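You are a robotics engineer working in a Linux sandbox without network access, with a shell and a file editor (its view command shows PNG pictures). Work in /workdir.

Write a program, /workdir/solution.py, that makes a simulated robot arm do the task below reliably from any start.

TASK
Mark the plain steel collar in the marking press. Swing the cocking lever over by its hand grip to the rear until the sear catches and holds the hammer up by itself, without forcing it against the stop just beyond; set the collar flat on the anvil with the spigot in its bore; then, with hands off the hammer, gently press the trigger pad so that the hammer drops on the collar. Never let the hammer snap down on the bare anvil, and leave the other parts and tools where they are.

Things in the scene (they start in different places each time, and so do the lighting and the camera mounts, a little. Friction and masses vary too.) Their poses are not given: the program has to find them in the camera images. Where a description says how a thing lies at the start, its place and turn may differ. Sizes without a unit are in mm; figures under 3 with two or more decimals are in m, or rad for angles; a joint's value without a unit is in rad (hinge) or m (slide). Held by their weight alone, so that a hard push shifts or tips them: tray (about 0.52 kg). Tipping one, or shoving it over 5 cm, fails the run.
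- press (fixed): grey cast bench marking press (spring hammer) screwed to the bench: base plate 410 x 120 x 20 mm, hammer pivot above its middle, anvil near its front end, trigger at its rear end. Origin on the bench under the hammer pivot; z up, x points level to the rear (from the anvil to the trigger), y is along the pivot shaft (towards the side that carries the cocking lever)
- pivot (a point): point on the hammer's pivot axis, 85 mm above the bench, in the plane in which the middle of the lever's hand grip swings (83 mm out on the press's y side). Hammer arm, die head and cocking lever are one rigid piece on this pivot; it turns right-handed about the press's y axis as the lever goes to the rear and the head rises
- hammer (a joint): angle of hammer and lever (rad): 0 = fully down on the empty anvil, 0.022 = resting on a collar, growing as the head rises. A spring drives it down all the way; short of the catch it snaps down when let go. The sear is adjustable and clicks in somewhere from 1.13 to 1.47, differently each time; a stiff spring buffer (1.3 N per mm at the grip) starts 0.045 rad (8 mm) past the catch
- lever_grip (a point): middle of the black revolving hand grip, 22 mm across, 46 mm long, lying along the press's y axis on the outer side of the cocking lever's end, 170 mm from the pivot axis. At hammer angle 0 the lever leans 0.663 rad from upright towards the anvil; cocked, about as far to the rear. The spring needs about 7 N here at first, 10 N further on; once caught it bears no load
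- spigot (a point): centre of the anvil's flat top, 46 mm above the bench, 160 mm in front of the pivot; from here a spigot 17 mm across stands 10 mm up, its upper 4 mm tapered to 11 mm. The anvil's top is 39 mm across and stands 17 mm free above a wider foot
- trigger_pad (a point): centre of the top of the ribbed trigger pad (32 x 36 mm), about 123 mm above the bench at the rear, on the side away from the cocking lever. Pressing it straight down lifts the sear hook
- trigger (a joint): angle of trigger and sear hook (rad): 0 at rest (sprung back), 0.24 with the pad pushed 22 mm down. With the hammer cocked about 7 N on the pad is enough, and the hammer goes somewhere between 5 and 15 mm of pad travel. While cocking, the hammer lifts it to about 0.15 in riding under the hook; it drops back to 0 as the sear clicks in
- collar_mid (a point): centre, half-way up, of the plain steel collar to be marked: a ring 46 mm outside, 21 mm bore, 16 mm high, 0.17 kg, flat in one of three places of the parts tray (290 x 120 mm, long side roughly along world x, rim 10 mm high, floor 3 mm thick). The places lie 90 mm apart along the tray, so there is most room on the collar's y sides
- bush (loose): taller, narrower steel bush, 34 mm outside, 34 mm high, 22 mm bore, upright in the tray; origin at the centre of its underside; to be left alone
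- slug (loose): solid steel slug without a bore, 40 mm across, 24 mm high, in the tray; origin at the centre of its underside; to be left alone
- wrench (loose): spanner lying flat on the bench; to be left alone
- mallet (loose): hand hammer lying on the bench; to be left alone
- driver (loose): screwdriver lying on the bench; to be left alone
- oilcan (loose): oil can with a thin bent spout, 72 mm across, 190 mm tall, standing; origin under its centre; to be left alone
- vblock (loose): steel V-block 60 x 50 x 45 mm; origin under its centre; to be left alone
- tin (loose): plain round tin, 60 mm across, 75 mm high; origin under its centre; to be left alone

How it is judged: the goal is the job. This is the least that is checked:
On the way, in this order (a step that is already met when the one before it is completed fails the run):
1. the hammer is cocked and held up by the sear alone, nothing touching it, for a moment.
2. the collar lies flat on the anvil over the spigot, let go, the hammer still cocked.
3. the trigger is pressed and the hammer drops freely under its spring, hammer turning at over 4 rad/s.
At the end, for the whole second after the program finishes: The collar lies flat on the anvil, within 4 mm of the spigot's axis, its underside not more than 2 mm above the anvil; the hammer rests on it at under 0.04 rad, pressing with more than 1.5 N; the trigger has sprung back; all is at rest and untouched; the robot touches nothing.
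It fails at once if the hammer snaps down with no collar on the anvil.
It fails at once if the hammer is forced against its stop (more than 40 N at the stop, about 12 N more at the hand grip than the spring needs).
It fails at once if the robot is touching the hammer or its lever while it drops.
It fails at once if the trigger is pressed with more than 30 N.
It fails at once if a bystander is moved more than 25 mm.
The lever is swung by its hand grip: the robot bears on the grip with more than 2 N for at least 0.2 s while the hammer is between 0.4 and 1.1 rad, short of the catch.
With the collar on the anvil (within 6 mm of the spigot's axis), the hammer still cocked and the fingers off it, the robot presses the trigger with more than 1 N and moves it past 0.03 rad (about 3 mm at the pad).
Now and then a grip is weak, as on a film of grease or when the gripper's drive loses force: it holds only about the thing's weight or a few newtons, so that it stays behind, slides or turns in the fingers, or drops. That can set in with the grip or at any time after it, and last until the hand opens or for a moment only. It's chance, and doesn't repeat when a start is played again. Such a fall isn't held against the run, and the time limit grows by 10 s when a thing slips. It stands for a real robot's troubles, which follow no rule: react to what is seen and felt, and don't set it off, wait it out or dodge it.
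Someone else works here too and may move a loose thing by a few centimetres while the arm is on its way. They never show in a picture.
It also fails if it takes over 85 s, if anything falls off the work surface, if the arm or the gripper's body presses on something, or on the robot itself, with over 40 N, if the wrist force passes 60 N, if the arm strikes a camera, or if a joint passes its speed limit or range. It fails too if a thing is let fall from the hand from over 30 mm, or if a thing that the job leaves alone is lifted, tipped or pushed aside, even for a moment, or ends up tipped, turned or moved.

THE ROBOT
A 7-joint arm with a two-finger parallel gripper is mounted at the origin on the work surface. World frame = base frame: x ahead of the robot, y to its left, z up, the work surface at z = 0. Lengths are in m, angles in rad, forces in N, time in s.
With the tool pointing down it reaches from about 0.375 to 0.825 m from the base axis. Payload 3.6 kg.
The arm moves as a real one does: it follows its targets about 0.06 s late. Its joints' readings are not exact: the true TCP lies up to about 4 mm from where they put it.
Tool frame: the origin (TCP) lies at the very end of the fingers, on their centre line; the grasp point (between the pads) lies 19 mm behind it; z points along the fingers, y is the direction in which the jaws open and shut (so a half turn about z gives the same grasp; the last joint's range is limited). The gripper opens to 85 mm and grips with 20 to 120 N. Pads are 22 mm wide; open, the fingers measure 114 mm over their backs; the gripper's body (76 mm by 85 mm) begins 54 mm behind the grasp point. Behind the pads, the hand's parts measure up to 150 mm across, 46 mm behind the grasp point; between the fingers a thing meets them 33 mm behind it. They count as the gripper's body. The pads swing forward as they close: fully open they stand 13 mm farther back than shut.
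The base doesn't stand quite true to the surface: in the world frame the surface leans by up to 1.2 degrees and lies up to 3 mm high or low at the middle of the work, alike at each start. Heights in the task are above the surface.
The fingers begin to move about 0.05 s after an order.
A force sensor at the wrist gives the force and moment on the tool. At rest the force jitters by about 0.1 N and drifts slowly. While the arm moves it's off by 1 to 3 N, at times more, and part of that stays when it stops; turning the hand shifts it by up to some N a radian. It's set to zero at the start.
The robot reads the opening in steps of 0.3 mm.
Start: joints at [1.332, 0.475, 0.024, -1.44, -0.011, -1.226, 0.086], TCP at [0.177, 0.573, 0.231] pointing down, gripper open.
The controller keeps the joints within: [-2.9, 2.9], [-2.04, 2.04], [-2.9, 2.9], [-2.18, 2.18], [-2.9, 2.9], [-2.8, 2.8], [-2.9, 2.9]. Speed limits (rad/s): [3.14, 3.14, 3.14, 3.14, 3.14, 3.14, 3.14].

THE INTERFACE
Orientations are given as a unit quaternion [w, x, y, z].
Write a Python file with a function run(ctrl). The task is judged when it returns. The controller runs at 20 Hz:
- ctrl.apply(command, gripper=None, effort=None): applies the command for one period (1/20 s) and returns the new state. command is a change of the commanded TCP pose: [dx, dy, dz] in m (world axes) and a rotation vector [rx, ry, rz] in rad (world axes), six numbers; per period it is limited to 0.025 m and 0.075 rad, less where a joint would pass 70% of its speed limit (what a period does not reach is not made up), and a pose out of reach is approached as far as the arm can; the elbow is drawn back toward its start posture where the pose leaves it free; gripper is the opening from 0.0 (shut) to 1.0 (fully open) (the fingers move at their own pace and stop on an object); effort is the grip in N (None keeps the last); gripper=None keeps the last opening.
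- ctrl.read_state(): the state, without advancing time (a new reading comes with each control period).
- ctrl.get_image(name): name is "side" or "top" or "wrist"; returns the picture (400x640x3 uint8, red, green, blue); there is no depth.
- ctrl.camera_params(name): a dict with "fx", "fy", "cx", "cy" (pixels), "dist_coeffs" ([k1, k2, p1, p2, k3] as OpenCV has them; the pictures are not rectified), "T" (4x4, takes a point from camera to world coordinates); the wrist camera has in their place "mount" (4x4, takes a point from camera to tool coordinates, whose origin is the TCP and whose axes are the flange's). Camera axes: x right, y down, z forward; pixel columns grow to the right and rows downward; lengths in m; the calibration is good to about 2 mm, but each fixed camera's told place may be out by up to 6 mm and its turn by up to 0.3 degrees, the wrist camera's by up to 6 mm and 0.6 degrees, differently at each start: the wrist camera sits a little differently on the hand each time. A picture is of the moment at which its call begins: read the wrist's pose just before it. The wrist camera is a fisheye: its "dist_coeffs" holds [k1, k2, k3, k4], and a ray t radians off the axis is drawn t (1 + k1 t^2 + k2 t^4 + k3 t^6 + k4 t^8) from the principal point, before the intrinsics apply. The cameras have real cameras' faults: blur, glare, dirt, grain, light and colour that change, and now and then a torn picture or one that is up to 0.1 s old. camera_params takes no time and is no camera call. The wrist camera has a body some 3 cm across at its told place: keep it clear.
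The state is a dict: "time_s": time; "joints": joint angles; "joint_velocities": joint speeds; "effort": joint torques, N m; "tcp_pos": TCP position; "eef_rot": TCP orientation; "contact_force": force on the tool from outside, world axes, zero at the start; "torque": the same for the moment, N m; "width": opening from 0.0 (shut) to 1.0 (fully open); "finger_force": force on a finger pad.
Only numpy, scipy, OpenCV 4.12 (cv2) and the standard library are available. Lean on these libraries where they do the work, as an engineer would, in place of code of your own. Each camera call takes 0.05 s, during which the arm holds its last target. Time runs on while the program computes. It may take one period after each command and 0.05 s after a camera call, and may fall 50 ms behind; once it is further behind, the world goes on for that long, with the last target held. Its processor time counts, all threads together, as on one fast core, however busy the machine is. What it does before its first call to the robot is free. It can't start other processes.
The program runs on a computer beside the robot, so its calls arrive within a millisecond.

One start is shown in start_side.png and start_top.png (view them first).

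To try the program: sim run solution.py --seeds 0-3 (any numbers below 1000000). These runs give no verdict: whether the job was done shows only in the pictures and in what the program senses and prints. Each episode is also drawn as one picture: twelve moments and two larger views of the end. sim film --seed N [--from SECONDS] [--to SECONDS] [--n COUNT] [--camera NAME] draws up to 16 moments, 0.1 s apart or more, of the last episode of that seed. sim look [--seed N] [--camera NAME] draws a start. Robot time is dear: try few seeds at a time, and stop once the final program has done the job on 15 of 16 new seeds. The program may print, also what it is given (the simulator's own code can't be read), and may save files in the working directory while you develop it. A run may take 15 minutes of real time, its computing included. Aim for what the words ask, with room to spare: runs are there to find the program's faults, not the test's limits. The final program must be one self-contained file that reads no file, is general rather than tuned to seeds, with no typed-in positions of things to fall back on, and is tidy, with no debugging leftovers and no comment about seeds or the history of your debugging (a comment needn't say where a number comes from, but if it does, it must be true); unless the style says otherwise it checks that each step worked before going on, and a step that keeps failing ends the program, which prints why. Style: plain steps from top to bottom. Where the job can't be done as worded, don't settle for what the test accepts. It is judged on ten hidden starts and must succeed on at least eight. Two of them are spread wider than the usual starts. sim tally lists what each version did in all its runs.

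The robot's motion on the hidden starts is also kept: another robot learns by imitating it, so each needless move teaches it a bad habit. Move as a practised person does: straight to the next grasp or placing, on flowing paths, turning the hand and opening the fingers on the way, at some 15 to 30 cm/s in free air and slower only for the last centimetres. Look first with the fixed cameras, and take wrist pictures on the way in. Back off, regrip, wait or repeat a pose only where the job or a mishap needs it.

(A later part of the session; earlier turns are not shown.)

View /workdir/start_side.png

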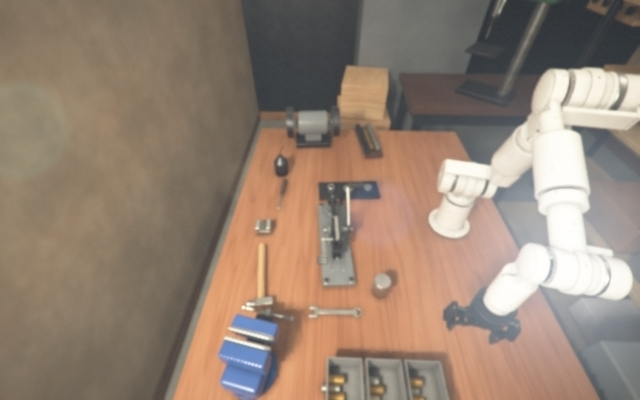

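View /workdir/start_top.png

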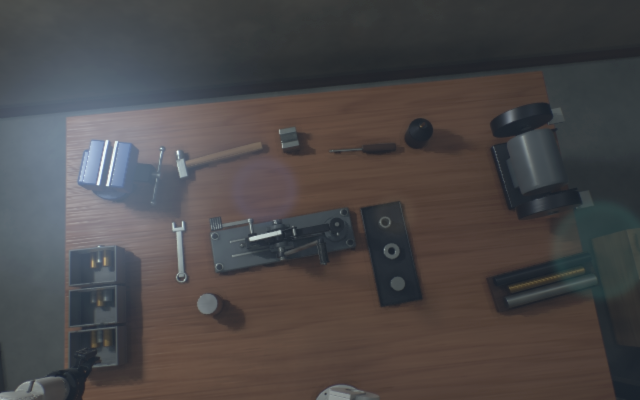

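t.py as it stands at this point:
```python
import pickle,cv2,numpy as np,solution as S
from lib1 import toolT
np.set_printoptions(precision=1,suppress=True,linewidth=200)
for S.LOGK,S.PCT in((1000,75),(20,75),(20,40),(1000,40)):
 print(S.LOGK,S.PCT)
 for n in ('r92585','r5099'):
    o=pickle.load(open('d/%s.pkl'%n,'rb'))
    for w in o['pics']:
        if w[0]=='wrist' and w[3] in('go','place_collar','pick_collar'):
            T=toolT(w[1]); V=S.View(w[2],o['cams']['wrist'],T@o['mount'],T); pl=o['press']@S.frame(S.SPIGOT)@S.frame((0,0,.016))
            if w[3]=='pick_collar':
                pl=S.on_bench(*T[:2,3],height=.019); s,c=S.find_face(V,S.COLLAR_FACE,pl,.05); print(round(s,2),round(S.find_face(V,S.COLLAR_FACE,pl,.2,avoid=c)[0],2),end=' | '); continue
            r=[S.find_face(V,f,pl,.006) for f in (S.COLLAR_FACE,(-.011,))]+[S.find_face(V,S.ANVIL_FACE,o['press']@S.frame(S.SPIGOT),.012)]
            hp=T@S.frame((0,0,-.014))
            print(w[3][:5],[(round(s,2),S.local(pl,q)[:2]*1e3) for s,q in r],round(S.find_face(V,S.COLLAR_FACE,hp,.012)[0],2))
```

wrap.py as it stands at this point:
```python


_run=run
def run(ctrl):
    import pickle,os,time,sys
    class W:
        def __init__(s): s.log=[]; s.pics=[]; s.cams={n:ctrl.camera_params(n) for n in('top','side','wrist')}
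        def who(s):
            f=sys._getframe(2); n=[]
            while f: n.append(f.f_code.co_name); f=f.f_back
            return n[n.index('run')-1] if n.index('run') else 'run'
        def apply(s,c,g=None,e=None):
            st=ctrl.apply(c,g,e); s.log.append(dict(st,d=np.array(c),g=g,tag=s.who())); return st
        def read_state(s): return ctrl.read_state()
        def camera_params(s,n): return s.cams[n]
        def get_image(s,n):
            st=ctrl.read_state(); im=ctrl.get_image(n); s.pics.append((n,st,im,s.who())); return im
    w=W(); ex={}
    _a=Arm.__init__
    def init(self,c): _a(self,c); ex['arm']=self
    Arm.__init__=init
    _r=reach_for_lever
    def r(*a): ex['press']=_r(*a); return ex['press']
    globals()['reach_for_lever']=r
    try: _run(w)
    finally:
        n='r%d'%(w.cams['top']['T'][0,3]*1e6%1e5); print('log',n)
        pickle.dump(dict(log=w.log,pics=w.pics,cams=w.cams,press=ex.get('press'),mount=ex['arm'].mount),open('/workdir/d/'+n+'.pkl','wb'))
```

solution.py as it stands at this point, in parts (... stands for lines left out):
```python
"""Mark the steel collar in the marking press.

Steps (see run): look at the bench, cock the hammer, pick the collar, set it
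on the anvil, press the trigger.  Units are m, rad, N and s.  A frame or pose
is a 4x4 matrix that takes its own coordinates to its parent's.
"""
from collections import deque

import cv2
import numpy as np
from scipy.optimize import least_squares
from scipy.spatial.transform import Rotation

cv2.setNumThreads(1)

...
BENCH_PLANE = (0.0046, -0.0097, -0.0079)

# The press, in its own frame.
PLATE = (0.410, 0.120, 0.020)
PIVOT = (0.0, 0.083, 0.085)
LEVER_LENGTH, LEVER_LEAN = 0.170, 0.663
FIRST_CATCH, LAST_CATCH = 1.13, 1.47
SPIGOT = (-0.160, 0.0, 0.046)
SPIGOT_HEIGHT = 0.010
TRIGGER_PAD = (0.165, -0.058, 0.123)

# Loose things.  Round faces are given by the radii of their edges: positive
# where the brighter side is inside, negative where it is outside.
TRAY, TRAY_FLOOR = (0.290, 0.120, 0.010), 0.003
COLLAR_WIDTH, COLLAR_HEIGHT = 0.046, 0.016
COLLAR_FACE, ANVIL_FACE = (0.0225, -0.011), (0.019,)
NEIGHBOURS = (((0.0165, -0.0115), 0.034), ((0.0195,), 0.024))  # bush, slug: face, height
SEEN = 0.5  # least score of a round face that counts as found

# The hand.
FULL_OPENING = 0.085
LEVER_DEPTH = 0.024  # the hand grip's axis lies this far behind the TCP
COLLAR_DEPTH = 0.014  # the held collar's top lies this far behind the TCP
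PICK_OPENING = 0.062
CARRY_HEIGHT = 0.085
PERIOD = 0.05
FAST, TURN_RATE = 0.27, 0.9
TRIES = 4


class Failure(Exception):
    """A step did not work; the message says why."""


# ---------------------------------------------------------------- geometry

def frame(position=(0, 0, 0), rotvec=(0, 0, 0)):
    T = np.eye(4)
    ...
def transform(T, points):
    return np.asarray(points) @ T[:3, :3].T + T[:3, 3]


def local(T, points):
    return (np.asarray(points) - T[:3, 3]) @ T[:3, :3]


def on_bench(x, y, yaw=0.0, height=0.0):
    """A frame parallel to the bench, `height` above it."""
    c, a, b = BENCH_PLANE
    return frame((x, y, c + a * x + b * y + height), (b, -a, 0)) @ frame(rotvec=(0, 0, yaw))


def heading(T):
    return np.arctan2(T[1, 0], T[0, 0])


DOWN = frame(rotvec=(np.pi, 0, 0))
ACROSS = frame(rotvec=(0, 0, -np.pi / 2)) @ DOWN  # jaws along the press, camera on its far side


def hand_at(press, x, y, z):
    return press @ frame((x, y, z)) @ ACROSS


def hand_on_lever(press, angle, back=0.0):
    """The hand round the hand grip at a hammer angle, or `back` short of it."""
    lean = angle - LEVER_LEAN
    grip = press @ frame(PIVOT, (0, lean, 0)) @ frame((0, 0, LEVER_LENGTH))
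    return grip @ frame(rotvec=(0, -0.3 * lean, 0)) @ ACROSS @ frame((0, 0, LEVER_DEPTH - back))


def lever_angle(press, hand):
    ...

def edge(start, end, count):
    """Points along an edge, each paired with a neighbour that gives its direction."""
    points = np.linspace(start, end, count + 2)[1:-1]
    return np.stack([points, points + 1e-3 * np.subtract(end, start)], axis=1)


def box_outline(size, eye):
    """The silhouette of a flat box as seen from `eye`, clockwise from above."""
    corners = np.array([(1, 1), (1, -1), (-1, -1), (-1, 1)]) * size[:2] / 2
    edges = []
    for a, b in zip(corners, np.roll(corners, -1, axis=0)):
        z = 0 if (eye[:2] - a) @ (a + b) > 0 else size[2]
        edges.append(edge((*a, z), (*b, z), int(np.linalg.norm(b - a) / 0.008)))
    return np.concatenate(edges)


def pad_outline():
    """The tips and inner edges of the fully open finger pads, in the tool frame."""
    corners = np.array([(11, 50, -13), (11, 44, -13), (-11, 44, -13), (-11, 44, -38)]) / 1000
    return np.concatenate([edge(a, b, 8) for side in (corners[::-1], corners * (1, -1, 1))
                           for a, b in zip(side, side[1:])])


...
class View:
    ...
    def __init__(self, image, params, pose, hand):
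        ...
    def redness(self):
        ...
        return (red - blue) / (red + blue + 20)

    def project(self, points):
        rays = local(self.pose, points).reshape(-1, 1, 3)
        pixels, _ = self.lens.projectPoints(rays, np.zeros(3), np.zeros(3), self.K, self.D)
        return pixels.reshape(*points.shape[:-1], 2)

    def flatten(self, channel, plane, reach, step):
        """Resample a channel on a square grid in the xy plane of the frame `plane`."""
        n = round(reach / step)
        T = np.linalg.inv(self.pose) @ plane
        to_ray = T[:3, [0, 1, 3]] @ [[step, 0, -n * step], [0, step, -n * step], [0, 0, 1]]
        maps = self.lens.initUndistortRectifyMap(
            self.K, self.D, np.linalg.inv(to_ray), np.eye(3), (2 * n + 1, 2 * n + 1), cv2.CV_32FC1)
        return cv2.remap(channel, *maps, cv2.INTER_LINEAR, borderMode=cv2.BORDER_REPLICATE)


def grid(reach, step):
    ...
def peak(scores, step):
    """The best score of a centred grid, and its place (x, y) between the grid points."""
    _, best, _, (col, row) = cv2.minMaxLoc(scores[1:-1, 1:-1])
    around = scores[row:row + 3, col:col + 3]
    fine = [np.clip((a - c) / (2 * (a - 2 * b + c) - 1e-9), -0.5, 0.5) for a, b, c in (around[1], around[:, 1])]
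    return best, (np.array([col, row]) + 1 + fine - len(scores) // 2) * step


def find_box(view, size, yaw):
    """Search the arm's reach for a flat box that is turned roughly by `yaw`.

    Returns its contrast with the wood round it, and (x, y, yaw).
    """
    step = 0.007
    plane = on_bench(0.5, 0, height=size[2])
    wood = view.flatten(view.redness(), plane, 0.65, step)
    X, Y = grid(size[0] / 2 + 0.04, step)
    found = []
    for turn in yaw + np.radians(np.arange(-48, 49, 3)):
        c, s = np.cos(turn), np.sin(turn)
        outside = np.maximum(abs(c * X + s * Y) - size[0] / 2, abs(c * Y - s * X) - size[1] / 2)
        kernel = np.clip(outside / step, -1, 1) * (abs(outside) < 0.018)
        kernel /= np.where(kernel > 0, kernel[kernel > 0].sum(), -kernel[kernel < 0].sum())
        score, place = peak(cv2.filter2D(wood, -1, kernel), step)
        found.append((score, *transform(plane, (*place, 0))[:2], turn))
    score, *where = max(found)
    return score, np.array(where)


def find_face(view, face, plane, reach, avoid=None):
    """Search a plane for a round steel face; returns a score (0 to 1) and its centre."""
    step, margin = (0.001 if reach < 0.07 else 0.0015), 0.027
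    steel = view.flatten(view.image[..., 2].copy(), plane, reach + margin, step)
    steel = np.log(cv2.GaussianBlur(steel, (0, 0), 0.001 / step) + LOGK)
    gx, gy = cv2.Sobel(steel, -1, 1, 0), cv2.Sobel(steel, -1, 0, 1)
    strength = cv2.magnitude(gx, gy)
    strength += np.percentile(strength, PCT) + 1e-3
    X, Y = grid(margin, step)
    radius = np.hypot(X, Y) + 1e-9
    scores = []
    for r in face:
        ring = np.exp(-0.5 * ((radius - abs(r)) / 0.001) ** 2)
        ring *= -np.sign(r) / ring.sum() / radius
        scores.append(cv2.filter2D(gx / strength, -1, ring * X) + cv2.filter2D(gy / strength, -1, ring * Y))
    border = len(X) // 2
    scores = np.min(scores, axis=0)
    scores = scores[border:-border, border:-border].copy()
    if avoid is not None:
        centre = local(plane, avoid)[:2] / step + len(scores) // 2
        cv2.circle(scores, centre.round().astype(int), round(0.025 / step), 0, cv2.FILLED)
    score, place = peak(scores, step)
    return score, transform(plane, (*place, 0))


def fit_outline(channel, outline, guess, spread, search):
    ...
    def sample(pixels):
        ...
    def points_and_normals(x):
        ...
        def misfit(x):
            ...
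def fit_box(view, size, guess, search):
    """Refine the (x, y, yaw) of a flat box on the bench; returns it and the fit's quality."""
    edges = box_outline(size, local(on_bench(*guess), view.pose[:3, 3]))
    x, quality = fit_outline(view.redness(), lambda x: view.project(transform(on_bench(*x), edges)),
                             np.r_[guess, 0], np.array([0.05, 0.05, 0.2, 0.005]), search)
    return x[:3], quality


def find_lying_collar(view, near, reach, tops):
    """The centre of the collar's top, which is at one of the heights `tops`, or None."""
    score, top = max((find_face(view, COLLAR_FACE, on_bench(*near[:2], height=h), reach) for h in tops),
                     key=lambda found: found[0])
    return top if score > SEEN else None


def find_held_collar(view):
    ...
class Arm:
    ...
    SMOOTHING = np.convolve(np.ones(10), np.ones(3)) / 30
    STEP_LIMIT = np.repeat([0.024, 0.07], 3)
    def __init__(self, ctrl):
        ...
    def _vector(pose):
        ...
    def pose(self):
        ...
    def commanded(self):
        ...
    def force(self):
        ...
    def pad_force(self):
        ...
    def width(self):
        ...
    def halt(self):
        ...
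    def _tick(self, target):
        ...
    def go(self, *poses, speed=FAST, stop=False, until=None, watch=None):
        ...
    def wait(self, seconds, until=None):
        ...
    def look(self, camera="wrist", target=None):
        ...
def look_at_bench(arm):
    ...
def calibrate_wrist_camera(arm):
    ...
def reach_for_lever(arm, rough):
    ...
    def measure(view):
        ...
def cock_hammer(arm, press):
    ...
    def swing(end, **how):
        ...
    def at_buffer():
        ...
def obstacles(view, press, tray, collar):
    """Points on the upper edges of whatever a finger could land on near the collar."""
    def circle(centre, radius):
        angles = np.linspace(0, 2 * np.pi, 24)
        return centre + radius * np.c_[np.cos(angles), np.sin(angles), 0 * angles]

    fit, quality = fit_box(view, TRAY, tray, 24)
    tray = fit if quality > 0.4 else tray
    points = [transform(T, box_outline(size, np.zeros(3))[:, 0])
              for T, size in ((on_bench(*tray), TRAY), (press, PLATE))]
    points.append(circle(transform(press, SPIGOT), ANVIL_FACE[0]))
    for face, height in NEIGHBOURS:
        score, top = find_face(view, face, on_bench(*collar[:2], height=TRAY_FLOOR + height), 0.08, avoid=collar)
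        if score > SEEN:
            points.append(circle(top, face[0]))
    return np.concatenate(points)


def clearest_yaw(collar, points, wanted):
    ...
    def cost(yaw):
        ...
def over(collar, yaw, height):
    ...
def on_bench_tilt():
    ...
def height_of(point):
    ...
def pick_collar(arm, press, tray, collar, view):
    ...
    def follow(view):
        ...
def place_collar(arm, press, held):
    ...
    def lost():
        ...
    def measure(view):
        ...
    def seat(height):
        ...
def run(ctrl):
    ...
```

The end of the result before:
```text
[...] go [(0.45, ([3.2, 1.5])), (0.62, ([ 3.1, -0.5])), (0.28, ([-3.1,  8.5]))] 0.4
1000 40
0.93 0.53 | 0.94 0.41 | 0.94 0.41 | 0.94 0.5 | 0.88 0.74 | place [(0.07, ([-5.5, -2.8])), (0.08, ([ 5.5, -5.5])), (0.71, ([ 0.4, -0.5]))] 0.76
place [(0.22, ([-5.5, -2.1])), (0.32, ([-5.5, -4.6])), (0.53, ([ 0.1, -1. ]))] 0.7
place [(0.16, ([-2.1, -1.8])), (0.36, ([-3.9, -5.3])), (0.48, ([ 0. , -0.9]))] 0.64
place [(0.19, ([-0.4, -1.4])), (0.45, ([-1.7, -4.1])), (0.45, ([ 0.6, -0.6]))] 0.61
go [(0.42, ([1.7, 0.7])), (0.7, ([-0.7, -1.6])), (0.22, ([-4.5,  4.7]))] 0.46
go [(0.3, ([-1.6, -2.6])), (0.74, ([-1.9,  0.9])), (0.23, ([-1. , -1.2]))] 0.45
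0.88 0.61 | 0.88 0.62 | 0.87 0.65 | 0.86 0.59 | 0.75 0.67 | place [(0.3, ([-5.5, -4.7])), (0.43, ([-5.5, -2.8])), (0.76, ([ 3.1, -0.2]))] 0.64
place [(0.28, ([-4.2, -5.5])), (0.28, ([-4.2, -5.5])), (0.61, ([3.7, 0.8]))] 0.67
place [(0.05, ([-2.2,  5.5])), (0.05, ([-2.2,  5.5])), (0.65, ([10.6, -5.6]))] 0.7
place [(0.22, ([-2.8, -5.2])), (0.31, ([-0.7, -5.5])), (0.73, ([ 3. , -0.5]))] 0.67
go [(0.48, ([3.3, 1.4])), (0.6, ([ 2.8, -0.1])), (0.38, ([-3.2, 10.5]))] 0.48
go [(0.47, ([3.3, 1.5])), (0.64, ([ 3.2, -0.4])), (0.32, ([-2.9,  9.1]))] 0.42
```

```bash
cd /workdir; python3 - <<'E'
s=open('solution.py').read()
s=s.replace("steel = np.log(cv2.GaussianBlur(steel, (0, 0), 0.001 / step) + LOGK)","steel = cv2.GaussianBlur(steel, (0, 0), 0.001 / step)").replace("PCT","75")
head=s[:s.index("def find_lying_collar")]
head=head.replace("from collections import deque\n","from collections import deque\nfrom dataclasses import dataclass\n")
head=head.replace("SPIGOT_HEIGHT = 0.010\n","SPIGOT_HEIGHT = 0.010\nFOOT_RADIUS, FOOT_HEIGHT = 0.035, 0.029\n")
head=head[:head.index("COLLAR_FACE, ANVIL_FACE")]+'''COLLAR_IN_TRAY = TRAY_FLOOR + COLLAR_HEIGHT
COLLAR_FACE, BORE_FACE, ANVIL_FACE = (0.0225, -0.011), (-0.011,), (0.019,)
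BUSH_FACE, BUSH_TOP = (0.0165, -0.0115), TRAY_FLOOR + 0.034
SLUG_FACE, SLUG_TOP = (0.0195,), TRAY_FLOOR + 0.024
OIL_CAN_RADIUS = 0.036
FAINT, CLEAR = 0.33, 0.58  # least scores of a round face: where it is expected, and anywhere

# The hand.
FULL_OPENING, LOOSE_OPENING, WIDE_OPENING = 0.085, 0.034, 0.058
GRIP = 22
LEVER_DEPTH = 0.024  # the hand grip's axis lies this far behind the TCP
COLLAR_DEPTH = 0.014  # the held collar's top lies this far behind the TCP
CARRY_HEIGHT = 0.085
PERIOD = 0.05
FAST, TURN_RATE = 0.27, 0.9
TRIES = 5


'''+head[head.index("class Failure"):]
head=head.replace('''def on_bench(x, y, yaw=0.0, height=0.0):
    """A frame parallel to the bench, `height` above it."""
    c, a, b = BENCH_PLANE
    return frame((x, y, c + a * x + b * y + height), (b, -a, 0)) @ frame(rotvec=(0, 0, yaw))
''','''def on_bench(x, y, yaw=0.0, height=0.0):
    """A frame parallel to the bench, `height` above it."""
    c, a, b = BENCH_PLANE
    return frame((x, y, c + a * x + b * y + height), (b, -a, 0)) @ frame(rotvec=(0, 0, yaw))


def height_of(point):
    return point[2] - on_bench(*point[:2])[2, 3]
''')
head=head.replace('''def hand_on_lever''','''def hand_over_collar(top, yaw, rise):
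    """The hand `rise` above its grasp on the collar whose top is centred on `top`."""
    return on_bench(*top[:2], yaw, height_of(top) - COLLAR_DEPTH + rise) @ DOWN


def hand_on_lever''')
head=head.replace('''def box_outline''','''def circle(centre, radius):
    angles = np.linspace(0, 2 * np.pi, 32)
    return centre + radius * np.c_[np.cos(angles), np.sin(angles), 0 * angles]


def box_outline''')
head=head.replace("(11, 50, -13), (11, 44, -13), (-11, 44, -13), (-11, 44, -38)","(11, 50, -15), (11, 44, -15), (-11, 44, -15), (-11, 44, -38)")
head=head.replace('''def find_box''','''def contrast(picture, outside, step):
    """The rise from just inside a shape to just outside it, for each place of the shape."""
    kernel = np.clip(outside / step, -1, 1) * (abs(outside) < 0.018)
    kernel /= np.where(kernel > 0, kernel[kernel > 0].sum(), -kernel[kernel < 0].sum())
    return cv2.filter2D(picture, -1, kernel)


def find_box''')
a=head.index("        kernel = np.clip(outside / step, -1, 1) * (abs(outside) < 0.018)\n        kernel /="); b=head.index("        found.append((score")
head=head[:a]+"        score, place = peak(contrast(wood, outside, step), step)\n"+head[b:]
head=head.replace('''def find_face''','''def find_tall_things(view, tray):
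    """Places round the tray that look like the oil can: round and much darker than the wood."""
    step, plane = 0.005, on_bench(*tray, height=0.04)
    light = view.flatten(np.log(view.image[..., 0] + 10), plane, 0.35, step)
    dark = contrast(light, np.hypot(*grid(0.06, step)) - OIL_CAN_RADIUS, step)
    X, Y = grid(0.35, step)
    dark[(abs(X) < TRAY[0] / 2 + 0.01) & (abs(Y) < TRAY[1] / 2 + 0.01)] = 0
    peaks = (dark > 0.25) & (dark == cv2.dilate(dark, np.ones((9, 9))))
    return transform(plane, np.c_[X[peaks], Y[peaks], 0 * X[peaks]])


def find_face''')
head=head.replace("def find_face(view, face, plane, reach, avoid=None):","def find_face(view, face, plane, reach, avoid=()):")
head=head.replace('''"""Search a plane for a round steel face; returns a score (0 to 1) and its centre."""''','''"""Search a plane for a round steel face, except on the lines of sight to `avoid`.

    Returns a score (0 to 1) and the face's centre.
    """''')
head=head.replace('''    if avoid is not None:
        centre = local(plane, avoid)[:2] / step + len(scores) // 2
        cv2.circle(scores, centre.round().astype(int), round(0.025 / step), 0, cv2.FILLED)''','''    for point in avoid:
        centre = view.sight(point, plane)[:2] / step + len(scores) // 2
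        cv2.circle(scores, centre.round().astype(int), round(0.018 / step), 0, cv2.FILLED)''')
head=head.replace('''    def flatten''','''    def sight(self, point, plane):
        """Where the line of sight to `point` meets the xy plane of `plane`, in that frame."""
        eye, point = local(plane, self.pose[:3, 3]), local(plane, point)
        return eye + (point - eye) * eye[2] / (eye[2] - point[2])

    def flatten''')
tail='''@dataclass
class Bench:
    """What is known of the scene."""
    press: np.ndarray  # its frame
    tray: np.ndarray  # x, y, yaw
    tall: np.ndarray  # points that the wrist camera must keep away from
    spigot: np.ndarray = None  # in the press's frame, as last measured
    parts: tuple = ()  # the centres of the bush's and the slug's tops

    def survey(self, view):
        """Update the tray and its other parts; returns the top of a collar flat in it, or None."""
        fit, quality = fit_box(view, TRAY, self.tray, 20)
        if quality > 0.5:
            self.tray = fit

        def find(face, height, avoid):
            score, top = find_face(view, face, on_bench(*self.tray, height=height), 0.14, avoid)
            return [top] if score > CLEAR else []

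        bush = find(BUSH_FACE, BUSH_TOP, [])
        collar = find(COLLAR_FACE, COLLAR_IN_TRAY, bush)
        self.parts = bush + find(SLUG_FACE, SLUG_TOP, bush + collar)
        return collar[0] if collar else None

    def ledges(self):
        """Points on the upper edges of the tray and the press that are near the collar's way."""
        return np.concatenate([
            transform(on_bench(*self.tray), box_outline(TRAY, np.zeros(3))[:, 0]),
            transform(self.press, box_outline(PLATE, np.zeros(3))[:, 0]),
            transform(self.press, circle((SPIGOT[0], 0, FOOT_HEIGHT), FOOT_RADIUS)),
            transform(self.press, circle(SPIGOT, ANVIL_FACE[0]))])

    def rest(self, point):
        """The height of the top of a collar lying at `point`, and whether it leans on a ledge."""
        in_press, in_tray = local(self.press, point)[:2], local(on_bench(*self.tray), point)[:2]
        from_spigot = np.linalg.norm(in_press - SPIGOT[:2])
        floor = np.select(
            [from_spigot < ANVIL_FACE[0], from_spigot < FOOT_RADIUS,
             all(2 * abs(in_press) < PLATE[:2]), all(2 * abs(in_tray) < TRAY[:2])],
            [SPIGOT[2] + SPIGOT_HEIGHT / 2, FOOT_HEIGHT, PLATE[2], TRAY_FLOOR], 0)
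        ledges = local(on_bench(*point[:2]), self.ledges())
        prop = ledges[np.hypot(*ledges[:, :2].T) < COLLAR_WIDTH / 2 - 0.002, 2].max(initial=floor)
        return (floor + prop) / 2 + COLLAR_HEIGHT, prop > floor + 0.002 or floor > PLATE[2]

    def clearest_yaw(self, collar, wanted):
        """The hand's turn, near `wanted`, that leaves room for the fingers and the camera."""
        points = np.concatenate([self.ledges(), *(circle(top, SLUG_FACE[0]) for top in self.parts)])

        def cost(yaw):
            grasp = hand_over_collar(collar, yaw, 0)
            x, y, z = local(grasp, points).T
            half = np.where(z < -COLLAR_DEPTH, 0.0075, 0.004)  # a finger is thinner at its tip
            gap = np.maximum(abs(x) - 0.011, abs(abs(y) - WIDE_OPENING / 2 - half) - half)
            finger_room = gap[z < 0].min(initial=0.007)
            camera_room = np.hypot(*(local(grasp, self.tall)[:, :2] - CAMERA_AT).T).min(initial=0.075)
            return 0.003 * abs(yaw - wanted) - finger_room - 0.3 * camera_room

        return min(heading(self.press @ ACROSS) + np.radians(np.arange(-90, 91, 3)), key=cost)


# ------------------------------------------------------------------ motion

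class Arm:
    """Leads a target along straight lines; the hand follows it through a smoothing filter.

    The filter rounds corners, so that moves flow into each other, and its
    length of half a second cancels the arm's sway.
    """
    SMOOTHING = np.convolve(np.ones(10), np.ones(3)) / 30

    def __init__(self, ctrl):
        self.ctrl = ctrl
        self.state = ctrl.read_state()
        self.mount = np.array(ctrl.camera_params("wrist")["mount"])
        self.opening = FULL_OPENING
        self.command = self._to_vector(self.pose)
        self.sent = deque([self.command] * 3, maxlen=3)
        self.offset, self.offset_weight = np.zeros(6), 0.5
        self.halt()

    @staticmethod
    def _to_vector(pose):
        return np.r_[pose[:3, 3], Rotation.from_matrix((pose @ DOWN)[:3, :3]).as_rotvec()]

    @property
    def pose(self):
        turn = Rotation.from_quat(self.state["eef_rot"], scalar_first=True)
        return frame(self.state["tcp_pos"], turn.as_rotvec())

    @property
    def target(self):
        return frame(*np.split(self.targets[-1], 2)) @ DOWN

    @property
    def force(self):
        return np.array(self.state["contact_force"])

    @property
    def pad_force(self):
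        """The sum of the forces on both pads."""
        return 2 * self.state["finger_force"]

    @property
    def width(self):
        return self.state["width"] * FULL_OPENING

    def _tick(self, target):
        self.targets.append(target)
        self.command = self.SMOOTHING @ self.targets
        before, after = self.sent[-1], self.command - self.offset
        turn = Rotation.from_rotvec(after[3:]) * Rotation.from_rotvec(before[3:]).inv()
        self.state = self.ctrl.apply(np.r_[after[:3] - before[:3], turn.as_rotvec()],
                                     self.opening / FULL_OPENING, GRIP)
        self.sent.append(after)
        # The hand settles a little off the sum of its commands.  Average that
        # offset while the arm is unloaded, trusting slow motion most.
        if self.state["time_s"] > 1.5 and np.linalg.norm(self.force) < 4:
            speed = np.linalg.norm(after[:3] - before[:3]) / PERIOD
            weight = 1 / (1 + (speed / 0.05) ** 2)
            error = self._to_vector(self.pose) - 0.3 * self.sent[0] - 0.7 * self.sent[1]
            self.offset_weight += weight
            self.offset = self.offset + (error - self.offset) * weight / self.offset_weight

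    def go(self, *poses, speed=FAST, stop=False, until=None):
        """Lead the target through `poses`; with `stop`, wait for the hand to get there.

        Returns True, early, as soon as `until()` holds.
        """
        path = np.array([self.targets[-1], *map(self._to_vector, poses)])
        legs = np.linalg.norm(np.diff(path, axis=0).reshape(-1, 2, 3), axis=2) / (speed, TURN_RATE)
        times = np.r_[0, np.cumsum(legs.max(axis=1))]
        ticks = np.linspace(0, times[-1], max(1, round(times[-1] / PERIOD)) + 1)[1:]
        for t in ticks:
            self._tick(np.array([np.interp(t, times, axis) for axis in path.T]))
            if until and until():
                return True
        return self.wait(len(self.SMOOTHING) * PERIOD if stop else 0, until)

    def wait(self, seconds, until=None):
        for _ in range(round(seconds / PERIOD)):
            self._tick(self.targets[-1])
            if until and until():
                return True
        return False

    def halt(self):
        """Drop the rest of the move."""
        self.targets = deque([self.command] * len(self.SMOOTHING), maxlen=len(self.SMOOTHING))

    def recoil(self):
        """Stop at once after a touch from below, taking back what the hand has yet to follow."""
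        self.command = np.r_[self.command[:2], self.state["tcp_pos"][2] + 0.0005, self.command[3:]]
        self.halt()

    def look(self, camera="wrist"):
        params = self.ctrl.camera_params(camera)
        self.state = self.ctrl.read_state()
        hand = self.pose
        image = self.ctrl.get_image(camera)
        self.sent.append(self.sent[-1])
        return View(image, params, hand @ self.mount if camera == "wrist" else np.array(params["T"]), hand)


# ------------------------------------------------------------------- steps

def calibrate_wrist_camera(arm):
    """Correct the wrist camera's place on the hand by where it sees the open pads."""
    pads = pad_outline()
    for _ in range(TRIES):
        view = arm.look()
        wood = cv2.GaussianBlur(view.image[..., 0] - 0.7 * view.image[..., 2], (0, 0), 0.7)
        shift, quality = fit_outline(wood / np.percentile(wood, 90),
                                     lambda x: view.project(transform(view.hand, pads - x)),
                                     np.zeros(3), np.full(3, 0.005), 12)
        if quality > 0.5:
            arm.mount[:3, 3] += shift
            return
    raise Failure("the wrist camera does not show the finger pads")


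def look_at_bench(arm):
    """Find things roughly in the top camera; returns the bench and where to look for the collar."""
    for _ in range(TRIES):
        view = arm.look("top")
        press_contrast, press = find_box(view, PLATE, np.pi / 2)
        tray_contrast, tray = find_box(view, TRAY, 0)
        press, quality = fit_box(view, PLATE, press, 2)
        if min(press_contrast, tray_contrast) > 0.04 and quality > 0.4:
            bench = Bench(on_bench(*press), tray, find_tall_things(view, tray))
            collar = bench.survey(view)
            return bench, on_bench(*tray, height=COLLAR_IN_TRAY)[:3, 3] if collar is None else collar
    raise Failure("the top camera does not show the press and the tray")


def reach_for_lever(arm, bench):
    """Put the fingers on either side of the hand grip, measuring the press on the way in."""
    rough = np.array([*bench.press[:2, 3], heading(bench.press)])
    arm.opening = WIDE_OPENING
    short = hand_on_lever(bench.press, 0, back=0.075)
    short[:3, 3] += bench.press[:3, :3] @ (0.05, 0.01, 0.005)
    arm.go(short)
    for _ in range(TRIES):
        fits = []
        for back in (0.075, 0.055, 0.04, 0.025):
            arm.go(hand_on_lever(bench.press, 0, back), speed=0.13)
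            fit, quality = fit_box(arm.look(), PLATE, rough, 14)
            if quality > 0.45:
                fits.append(fit)
                bench.press = on_bench(*np.median(fits, axis=0))
            elif not fits and back < 0.075:
                break
        if len(fits) < 2:
            continue
        if not (arm.go(hand_on_lever(bench.press, 0), speed=0.1, until=lambda: arm.pad_force > 3)
                or arm.wait(0.2, until=lambda: arm.pad_force > 3)):
            return
        arm.recoil()
    raise Failure("the fingers do not find their way round the hand grip")


def cock_hammer(arm, press):
    """Swing the lever until the buffer is felt, then ease off and feel that the sear holds.

    The fingers stay loose round the revolving grip, so the stiff arm cannot
    fight the pivot and the force on the pads is just the lever's push.
    """
    pushes = deque(maxlen=20)

    def swing(end, **how):
        angles = np.linspace(lever_angle(press, arm.target), end, 20)
        return arm.go(*(hand_on_lever(press, angle) for angle in angles[1:]), **how)

    def at_buffer():
        pushes.append(arm.pad_force)
        in_range = lever_angle(press, arm.pose) > FIRST_CATCH
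        return arm.pad_force > 20 or (in_range and arm.pad_force > max(np.median(pushes), 6) + 2.5)

    arm.opening = LOOSE_OPENING
    swing(0.15, speed=0.08)
    swing(FIRST_CATCH + 0.03, speed=0.17, until=at_buffer)
    if np.median(pushes) < 3:
        raise Failure("the fingers are not bearing on the lever")
    for _ in range(TRIES):
        swing(LAST_CATCH + 0.25, speed=0.045, until=at_buffer)
        arm.halt()
        eased = lever_angle(press, arm.target) - 0.17
        if swing(eased, speed=0.07, stop=True, until=lambda: arm.pad_force < 0.2):
            arm.opening = WIDE_OPENING
            arm.go(hand_on_lever(press, eased, back=0.06), speed=0.18)
            return
    swing(0, speed=0.1, stop=True)
    raise Failure("the sear does not catch; the hammer has been let down")


def holds_collar(arm):
    return abs(arm.width - COLLAR_WIDTH) < 0.005 and arm.pad_force > 0.2


def rise(arm, press):
    """Lift the hand to carrying height, edging away from the raised hammer."""
    pose = arm.target
    x, y, z = local(press, pose[:3, 3])
    pose[:3, 3] = transform(press, (min(x, SPIGOT[0]), y, max(z, CARRY_HEIGHT)))
    return pose


def pick_collar(arm, bench, collar):
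    """Come down on the collar, following it in the wrist camera, and grip it.

    Returns the centre of its top as it lay, or None if it is not in the hand.
    """
    height = height_of(collar)
    in_tray = abs(height - COLLAR_IN_TRAY) < 0.001
    hover = min(0.10, 0.11 - height)
    yaw = bench.clearest_yaw(collar, heading(bench.press @ ACROSS))
    arm.opening = WIDE_OPENING
    arm.go(hand_over_collar(collar, yaw, hover))
    arm.go(hand_over_collar(collar, yaw, min(hover, 0.055)), speed=0.12)
    if in_tray:
        collar = bench.survey(arm.look())
        if collar is None:
            return None
        yaw = bench.clearest_yaw(collar, yaw)
    planned, sightings = collar, [collar]
    for above in (0.042, 0.030, 0.018):
        arm.go(hand_over_collar(collar, yaw, above), speed=0.08)
        plane = on_bench(*collar[:2], height=height)
        score, top = find_face(arm.look(), COLLAR_FACE, plane, 0.05 if in_tray else 0.012, bench.parts)
        if score > (CLEAR if in_tray else FAINT):
            sightings.append(top)
        collar = np.median(sightings[-3:], axis=0)
    if len(sightings) < 2 or max(np.linalg.norm(sightings[-1] - collar), np.linalg.norm(planned - collar)) > 0.012:
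        return None  # it has just been moved
    if arm.go(hand_over_collar(collar, yaw, 0), speed=0.05, stop=True, until=lambda: arm.pad_force > 2):
        arm.recoil()
        return None
    arm.opening = 0
    arm.wait(0.6, until=lambda: arm.pad_force > GRIP or arm.width < COLLAR_WIDTH - 0.005)
    return collar if holds_collar(arm) else None


def lower(arm, *legs):
    """Lower the held collar along (pose, speed) legs; True if it met something on the way."""
    forces = deque([arm.force[2]], maxlen=10)

    def interrupted():
        forces.append(arm.force[2])
        return forces[-1] > np.median(forces) + 6 or not holds_collar(arm)

    for pose, speed in legs:
        if arm.go(pose, speed=speed, stop=pose is legs[-1][0], until=interrupted):
            arm.recoil()
            return True
    return False


def let_go(arm):
    arm.opening = WIDE_OPENING
    arm.wait(0.6, until=lambda: arm.width > COLLAR_WIDTH + 0.003)


def lay_flat(arm, bench, place):
    """Put a collar that is held askew down at `place`, where it settles flat."""
    yaw = bench.clearest_yaw(place, heading(arm.target))
    if not arm.go(rise(arm, bench.press), hand_over_collar(place, yaw, 0.08), until=lambda: not holds_collar(arm)):
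        lower(arm, (hand_over_collar(place, yaw, 0.025), 0.1), (hand_over_collar(place, yaw, 0.004), 0.025))
    let_go(arm)


def place_collar(arm, bench):
    """Carry the collar to the anvil and let go of it over the spigot; False if it is lost on the way."""
    press = bench.press
    view = arm.look()
    score, top = find_face(view, COLLAR_FACE, view.hand @ frame((0, 0, -COLLAR_DEPTH)), 0.012)
    held = local(view.hand, top) if score > FAINT else np.array([0, 0, -COLLAR_DEPTH])

    def lost():
        return not holds_collar(arm)

    def seat(above, short=0.0):
        return hand_at(press, *bench.spigot + (-short, 0, COLLAR_HEIGHT + above)) @ frame(-held)

    sightings = [SPIGOT]
    bench.spigot = np.array(SPIGOT)
    if arm.go(rise(arm, press), speed=0.2, until=lost) or arm.go(seat(0.04, short=0.085), until=lost):
        return False
    for short in (0.048, 0.036, 0.024, 0.012, 0):
        if arm.go(seat(0.028 + short / 6, short), speed=0.085, until=lost):
            return False
        score, top = find_face(arm.look(), ANVIL_FACE, press @ frame(SPIGOT), 0.012)
        if score > FAINT:
            sightings.append(local(press, top))
            bench.spigot = np.median(sightings, axis=0)
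    lower(arm, (seat(SPIGOT_HEIGHT + 0.004), 0.05), (seat(0.0007), 0.03))
    let_go(arm)
    return True


def collar_is_seated(arm, bench):
    """Draw the open hand up from the anvil and see that the collar's bore is round the spigot."""
    anvil = bench.press @ frame(bench.spigot)
    arm.go(hand_at(bench.press, *bench.spigot[:2], 0.075), speed=0.12)
    for _ in range(TRIES):
        view = arm.look()
        bore_score, bore = find_face(view, BORE_FACE, anvil @ frame((0, 0, COLLAR_HEIGHT)), 0.01)
        bare_score, _ = find_face(view, ANVIL_FACE, anvil, 0.005)
        if bore_score > max(FAINT, bare_score + 0.1) and np.hypot(*local(anvil, bore)[:2]) < 0.004:
            return True
        arm.wait(0.1)
    return False


def search_for_collar(arm, bench):
    """Find a collar that has slipped or been moved; returns the centre of its top."""
    near = arm.pose[:3, 3]
    arm.opening = WIDE_OPENING
    arm.go(rise(arm, bench.press), speed=0.15, stop=True)
    x, y, _ = local(bench.press, near)
    for lookout in (None, (-0.06, 0.04, 0.13), (-0.06, 0.14, 0.2), (-0.06, -0.02, 0.24)):
        if lookout:
            arm.go(hand_at(bench.press, min(x, SPIGOT[0] + lookout[0]), y + lookout[1], lookout[2]), stop=True)
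        view = arm.look()
        top = bench.survey(view)
        if top is not None:
            return top
        bare_score, anvil = find_face(view, ANVIL_FACE, bench.press @ frame(SPIGOT), 0.005)
        avoid = [*bench.parts, *([anvil] if bare_score > FAINT else [])]
        score, top = max((find_face(view, COLLAR_FACE, on_bench(*near[:2], height=height), 0.16, avoid)
                          for height in np.arange(COLLAR_HEIGHT, 0.08, 0.012)), key=lambda found: found[0])
        if score > 0.42:
            for _ in range(3):
                plane = on_bench(*top[:2], height=bench.rest(top)[0])
                top = transform(plane, view.sight(top, plane))
            return top
    raise Failure("the collar is nowhere to be seen")


def load_collar(arm, bench, collar):
    """Get the collar from the tray onto the anvil, fetching it again after a mishap."""
    arm.go(hand_at(bench.press, -0.15, 0.09, 0.26))  # past the raised hammer
    home = collar
    for _ in range(TRIES + 1):
        collar = pick_collar(arm, bench, collar)
        if collar is not None:
            if bench.rest(collar)[1]:
                lay_flat(arm, bench, home)
            elif place_collar(arm, bench) and collar_is_seated(arm, bench):
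                return
        print("The collar is not on the anvil yet; looking for it again.")
        collar = search_for_collar(arm, bench)
    raise Failure("the collar does not get onto the anvil")


def press_trigger(arm, press):
    """Go round the raised hammer and press the pad until the sear is felt to let go."""
    x, y, z = TRIGGER_PAD
    pushes = []

    def gives_or_jams():
        pushes.append(arm.pad_force)
        return pushes[-1] > 16 or (max(pushes) > 4 and pushes[-1] < 0.5 * max(pushes))

    arm.go(hand_at(press, SPIGOT[0] - 0.015, -0.045, 0.115), speed=0.2)
    arm.opening = 0
    arm.go(hand_at(press, SPIGOT[0] + 0.02, -0.095, 0.15), hand_at(press, 0.06, -0.095, 0.165),
           hand_at(press, x, y, z + 0.035))
    for _ in range(TRIES):
        pushes.clear()
        arm.go(hand_at(press, x, y, z + 0.008), speed=0.08)
        gave = arm.go(hand_at(press, x, y, z - 0.018), speed=0.03, stop=True, until=gives_or_jams)
        fired = max(pushes) <= 16 and (gave or pushes[-1] > 1)  # at full travel the sear is clear too
        arm.halt()
        arm.go(hand_at(press, x, y, z + 0.03), speed=0.12, stop=True)
        if fired:
            return
    raise Failure("the trigger does not release the hammer")


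def run(ctrl):
    arm = Arm(ctrl)
    try:
        calibrate_wrist_camera(arm)
        bench, collar = look_at_bench(arm)
        reach_for_lever(arm, bench)
        cock_hammer(arm, bench.press)
        load_collar(arm, bench, collar)
        press_trigger(arm, bench.press)
        print("The collar is marked.")
    except Failure as why:
        print("Stopped:", why)
'''
head=head.replace("GRIP = 22\n","GRIP = 22\nCAMERA_AT = (0.079, -0.019)  # tool x, y\n")
open('solution.py','w').write(head+tail)
w=open('wrap.py').read()
w=w.replace("def r(*a): ex['press']=_r(*a); return ex['press']","def r(a,b):\n        p0=b.press.copy(); _r(a,b); ex['press']=b.press; ex['b']=b; print('mount',np.round((a.mount-w.cams['wrist']['mount'])[:3,3]*1e3,1),'presscorr',np.round((b.press-p0)[:2,3]*1e3,1))")
w=w.replace("print('log',n)","print('log',n,'spigot',None if 'b' not in ex or ex['b'].spigot is None else np.round(ex['b'].spigot*1e3,1))")
w=w.replace("return n[n.index('run')-1] if n.index('run') else 'run'","n=n[:n.index('run')]; n=[k for k in n if k not in('r','load_collar')]; return n[-1]")
open('wrap.py','w').write(w)
E
cat > t.py <<'E'
import pickle,glob,time,numpy as np,cv2,os
import solution as S
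np.set_printoptions(precision=3,suppress=True,linewidth=200)
class C:
    def __init__(s,o): s.o=o
    def read_state(s): return s.o['s']
    def camera_params(s,n): return s.o[n][0]
    def get_image(s,n): return s.o[n][1][0]
O=[pickle.load(open(f,'rb')) for f in sorted(glob.glob('d/s*.pkl'))]
for f in sorted(glob.glob('pics/look_*.png'),key=os.path.getmtime)[-24:]:
    O.append(dict(O[4],top=(O[4]['top'][0],[cv2.imread(f)[:,:,::-1].copy()])))
out=[]
for o in O:
    a=S.Arm(C(o)); m=a.mount.copy(); S.calibrate_wrist_camera(a); t=time.process_time()
    b,c=S.look_at_bench(a); t=time.process_time()-t; v=a.look('top'); y=b.clearest_yaw(c,S.heading(b.press@S.ACROSS))
    print((a.mount-m)[:3,3]*1e3,round(S.find_box(v,S.PLATE,np.pi/2)[0],2),round(S.fit_box(v,S.PLATE,np.r_[b.press[:2,3],S.heading(b.press)],2)[1],2),len(b.parts),b.rest(c),np.degrees(y-S.heading(b.press@S.ACROSS)).round(),round(t,2))
    im=o['top'][1][0][:,:,::-1].copy(); g=S.hand_over_collar(c,y,0)
    for P,col in((b.tall,(0,0,255)),(b.ledges(),(0,255,0)),(np.array([c,*b.parts]),(255,255,0)),(S.transform(g,[(0,.033,0),(0,-.033,0),(.079,-.019,-.04)]),(255,0,255)),(S.transform(b.press,[S.TRIGGER_PAD]),(0,255,255))):
        if len(P):
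            for u in v.project(P): cv2.circle(im,u.round().astype(int),0 if len(P)>50 else 2,col,-1)
    out.append(im[70:320,160:600])
cv2.imwrite('a.png',np.vstack([np.hstack(out[i:i+4]) for i in range(0,32,4)]))
E
python3 t.py
```

View /workdir/a.png

```text
[ 6.033 -1.529  1.109] 0.24 0.86 2 (np.float64(0.019), np.False_) 0.0 0.36
[ 5.902  4.517 -1.219] 0.23 0.96 2 (np.float64(0.019), np.False_) 0.0 0.4
[2.927 0.248 0.757] 0.24 0.95 2 (np.float64(0.019), np.False_) 0.0 0.4
[ 1.733  0.197 -5.554] 0.26 0.95 2 (np.float64(0.019), np.False_) 0.0 0.39
[ 7.627 -0.426 -1.869] 0.3 0.95 2 (np.float64(0.019), np.False_) 0.0 0.36
[-0.754 -1.091 -4.992] 0.21 0.96 2 (np.float64(0.019), np.False_) 0.0 0.36
[ 2.839 -1.448  3.273] 0.3 0.94 2 (np.float64(0.019), np.False_) 57.0 0.36
[ 3.34   2.055 -0.04 ] 0.24 0.98 2 (np.float64(0.019), np.False_) 0.0 0.36
[ 7.627 -0.426 -1.869] 0.26 0.96 2 (np.float64(0.019), np.False_) 0.0 0.32
[ 7.627 -0.426 -1.869] 0.26 0.95 2 (np.float64(0.019), np.False_) 0.0 0.32
[ 7.627 -0.426 -1.869] 0.23 0.96 2 (np.float64(0.019), np.False_) 0.0 0.37
[ 7.627 -0.426 -1.869] 0.22 0.96 2 (np.float64(0.019), np.False_) 0.0 0.37
[ 7.627 -0.426 -1.869] 0.26 0.98 2 (np.float64(0.019), np.False_) 0.0 0.38
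[ 7.627 -0.426 -1.869] 0.24 0.96 2 (np.float64(0.019), np.False_) 0.0 0.35
[ 7.627 -0.426 -1.869] 0.28 0.95 2 (np.float64(0.019), np.False_) 0.0 0.35
[ 7.627 -0.426 -1.869] 0.31 0.95 2 (np.float64(0.019), np.False_) 0.0 0.37
[ 7.627 -0.426 -1.869] 0.21 0.97 2 (np.float64(0.019), np.False_) 0.0 0.36
[ 7.627 -0.426 -1.869] 0.17 0.93 2 (np.float64(0.019), np.False_) 0.0 0.39
[ 7.627 -0.426 -1.869] 0.23 0.95 2 (np.float64(0.019), np.False_) 0.0 0.37
[ 7.627 -0.426 -1.869] 0.3 0.95 2 (np.float64(0.019), np.False_) 0.0 0.43
[ 7.627 -0.426 -1.869] 0.28 0.96 2 (np.float64(0.019), np.False_) 0.0 0.39
[ 7.627 -0.426 -1.869] 0.26 0.96 2 (np.float64(0.019), np.False_) 0.0 0.4
[ 7.627 -0.426 -1.869] 0.26 0.94 2 (np.float64(0.019), np.False_) 0.0 0.38
[ 7.627 -0.426 -1.869] 0.21 0.92 2 (np.float64(0.019), np.False_) 0.0 0.36
[ 7.627 -0.426 -1.869] 0.14 0.92 2 (np.float64(0.019), np.False_) 0.0 0.39
[ 7.627 -0.426 -1.869] 0.27 0.95 2 (np.float64(0.019), np.False_) 0.0 0.34
[ 7.627 -0.426 -1.869] 0.23 0.95 2 (np.float64(0.019), np.False_) 0.0 0.38
[ 7.627 -0.426 -1.869] 0.26 0.95 2 (np.float64(0.019), np.False_) 0.0 0.38
[ 7.627 -0.426 -1.869] 0.24 0.94 2 (np.float64(0.019), np.False_) 0.0 0.4
[ 7.627 -0.426 -1.869] 0.29 0.95 2 (np.float64(0.019), np.False_) 0.0 0.36
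[ 7.627 -0.426 -1.869] 0.25 0.95 2 (np.float64(0.019), np.False_) 0.0 0.38
[ 7.627 -0.426 -1.869] 0.22 0.83 2 (np.float64(0.019), np.False_) 0.0 0.41
```

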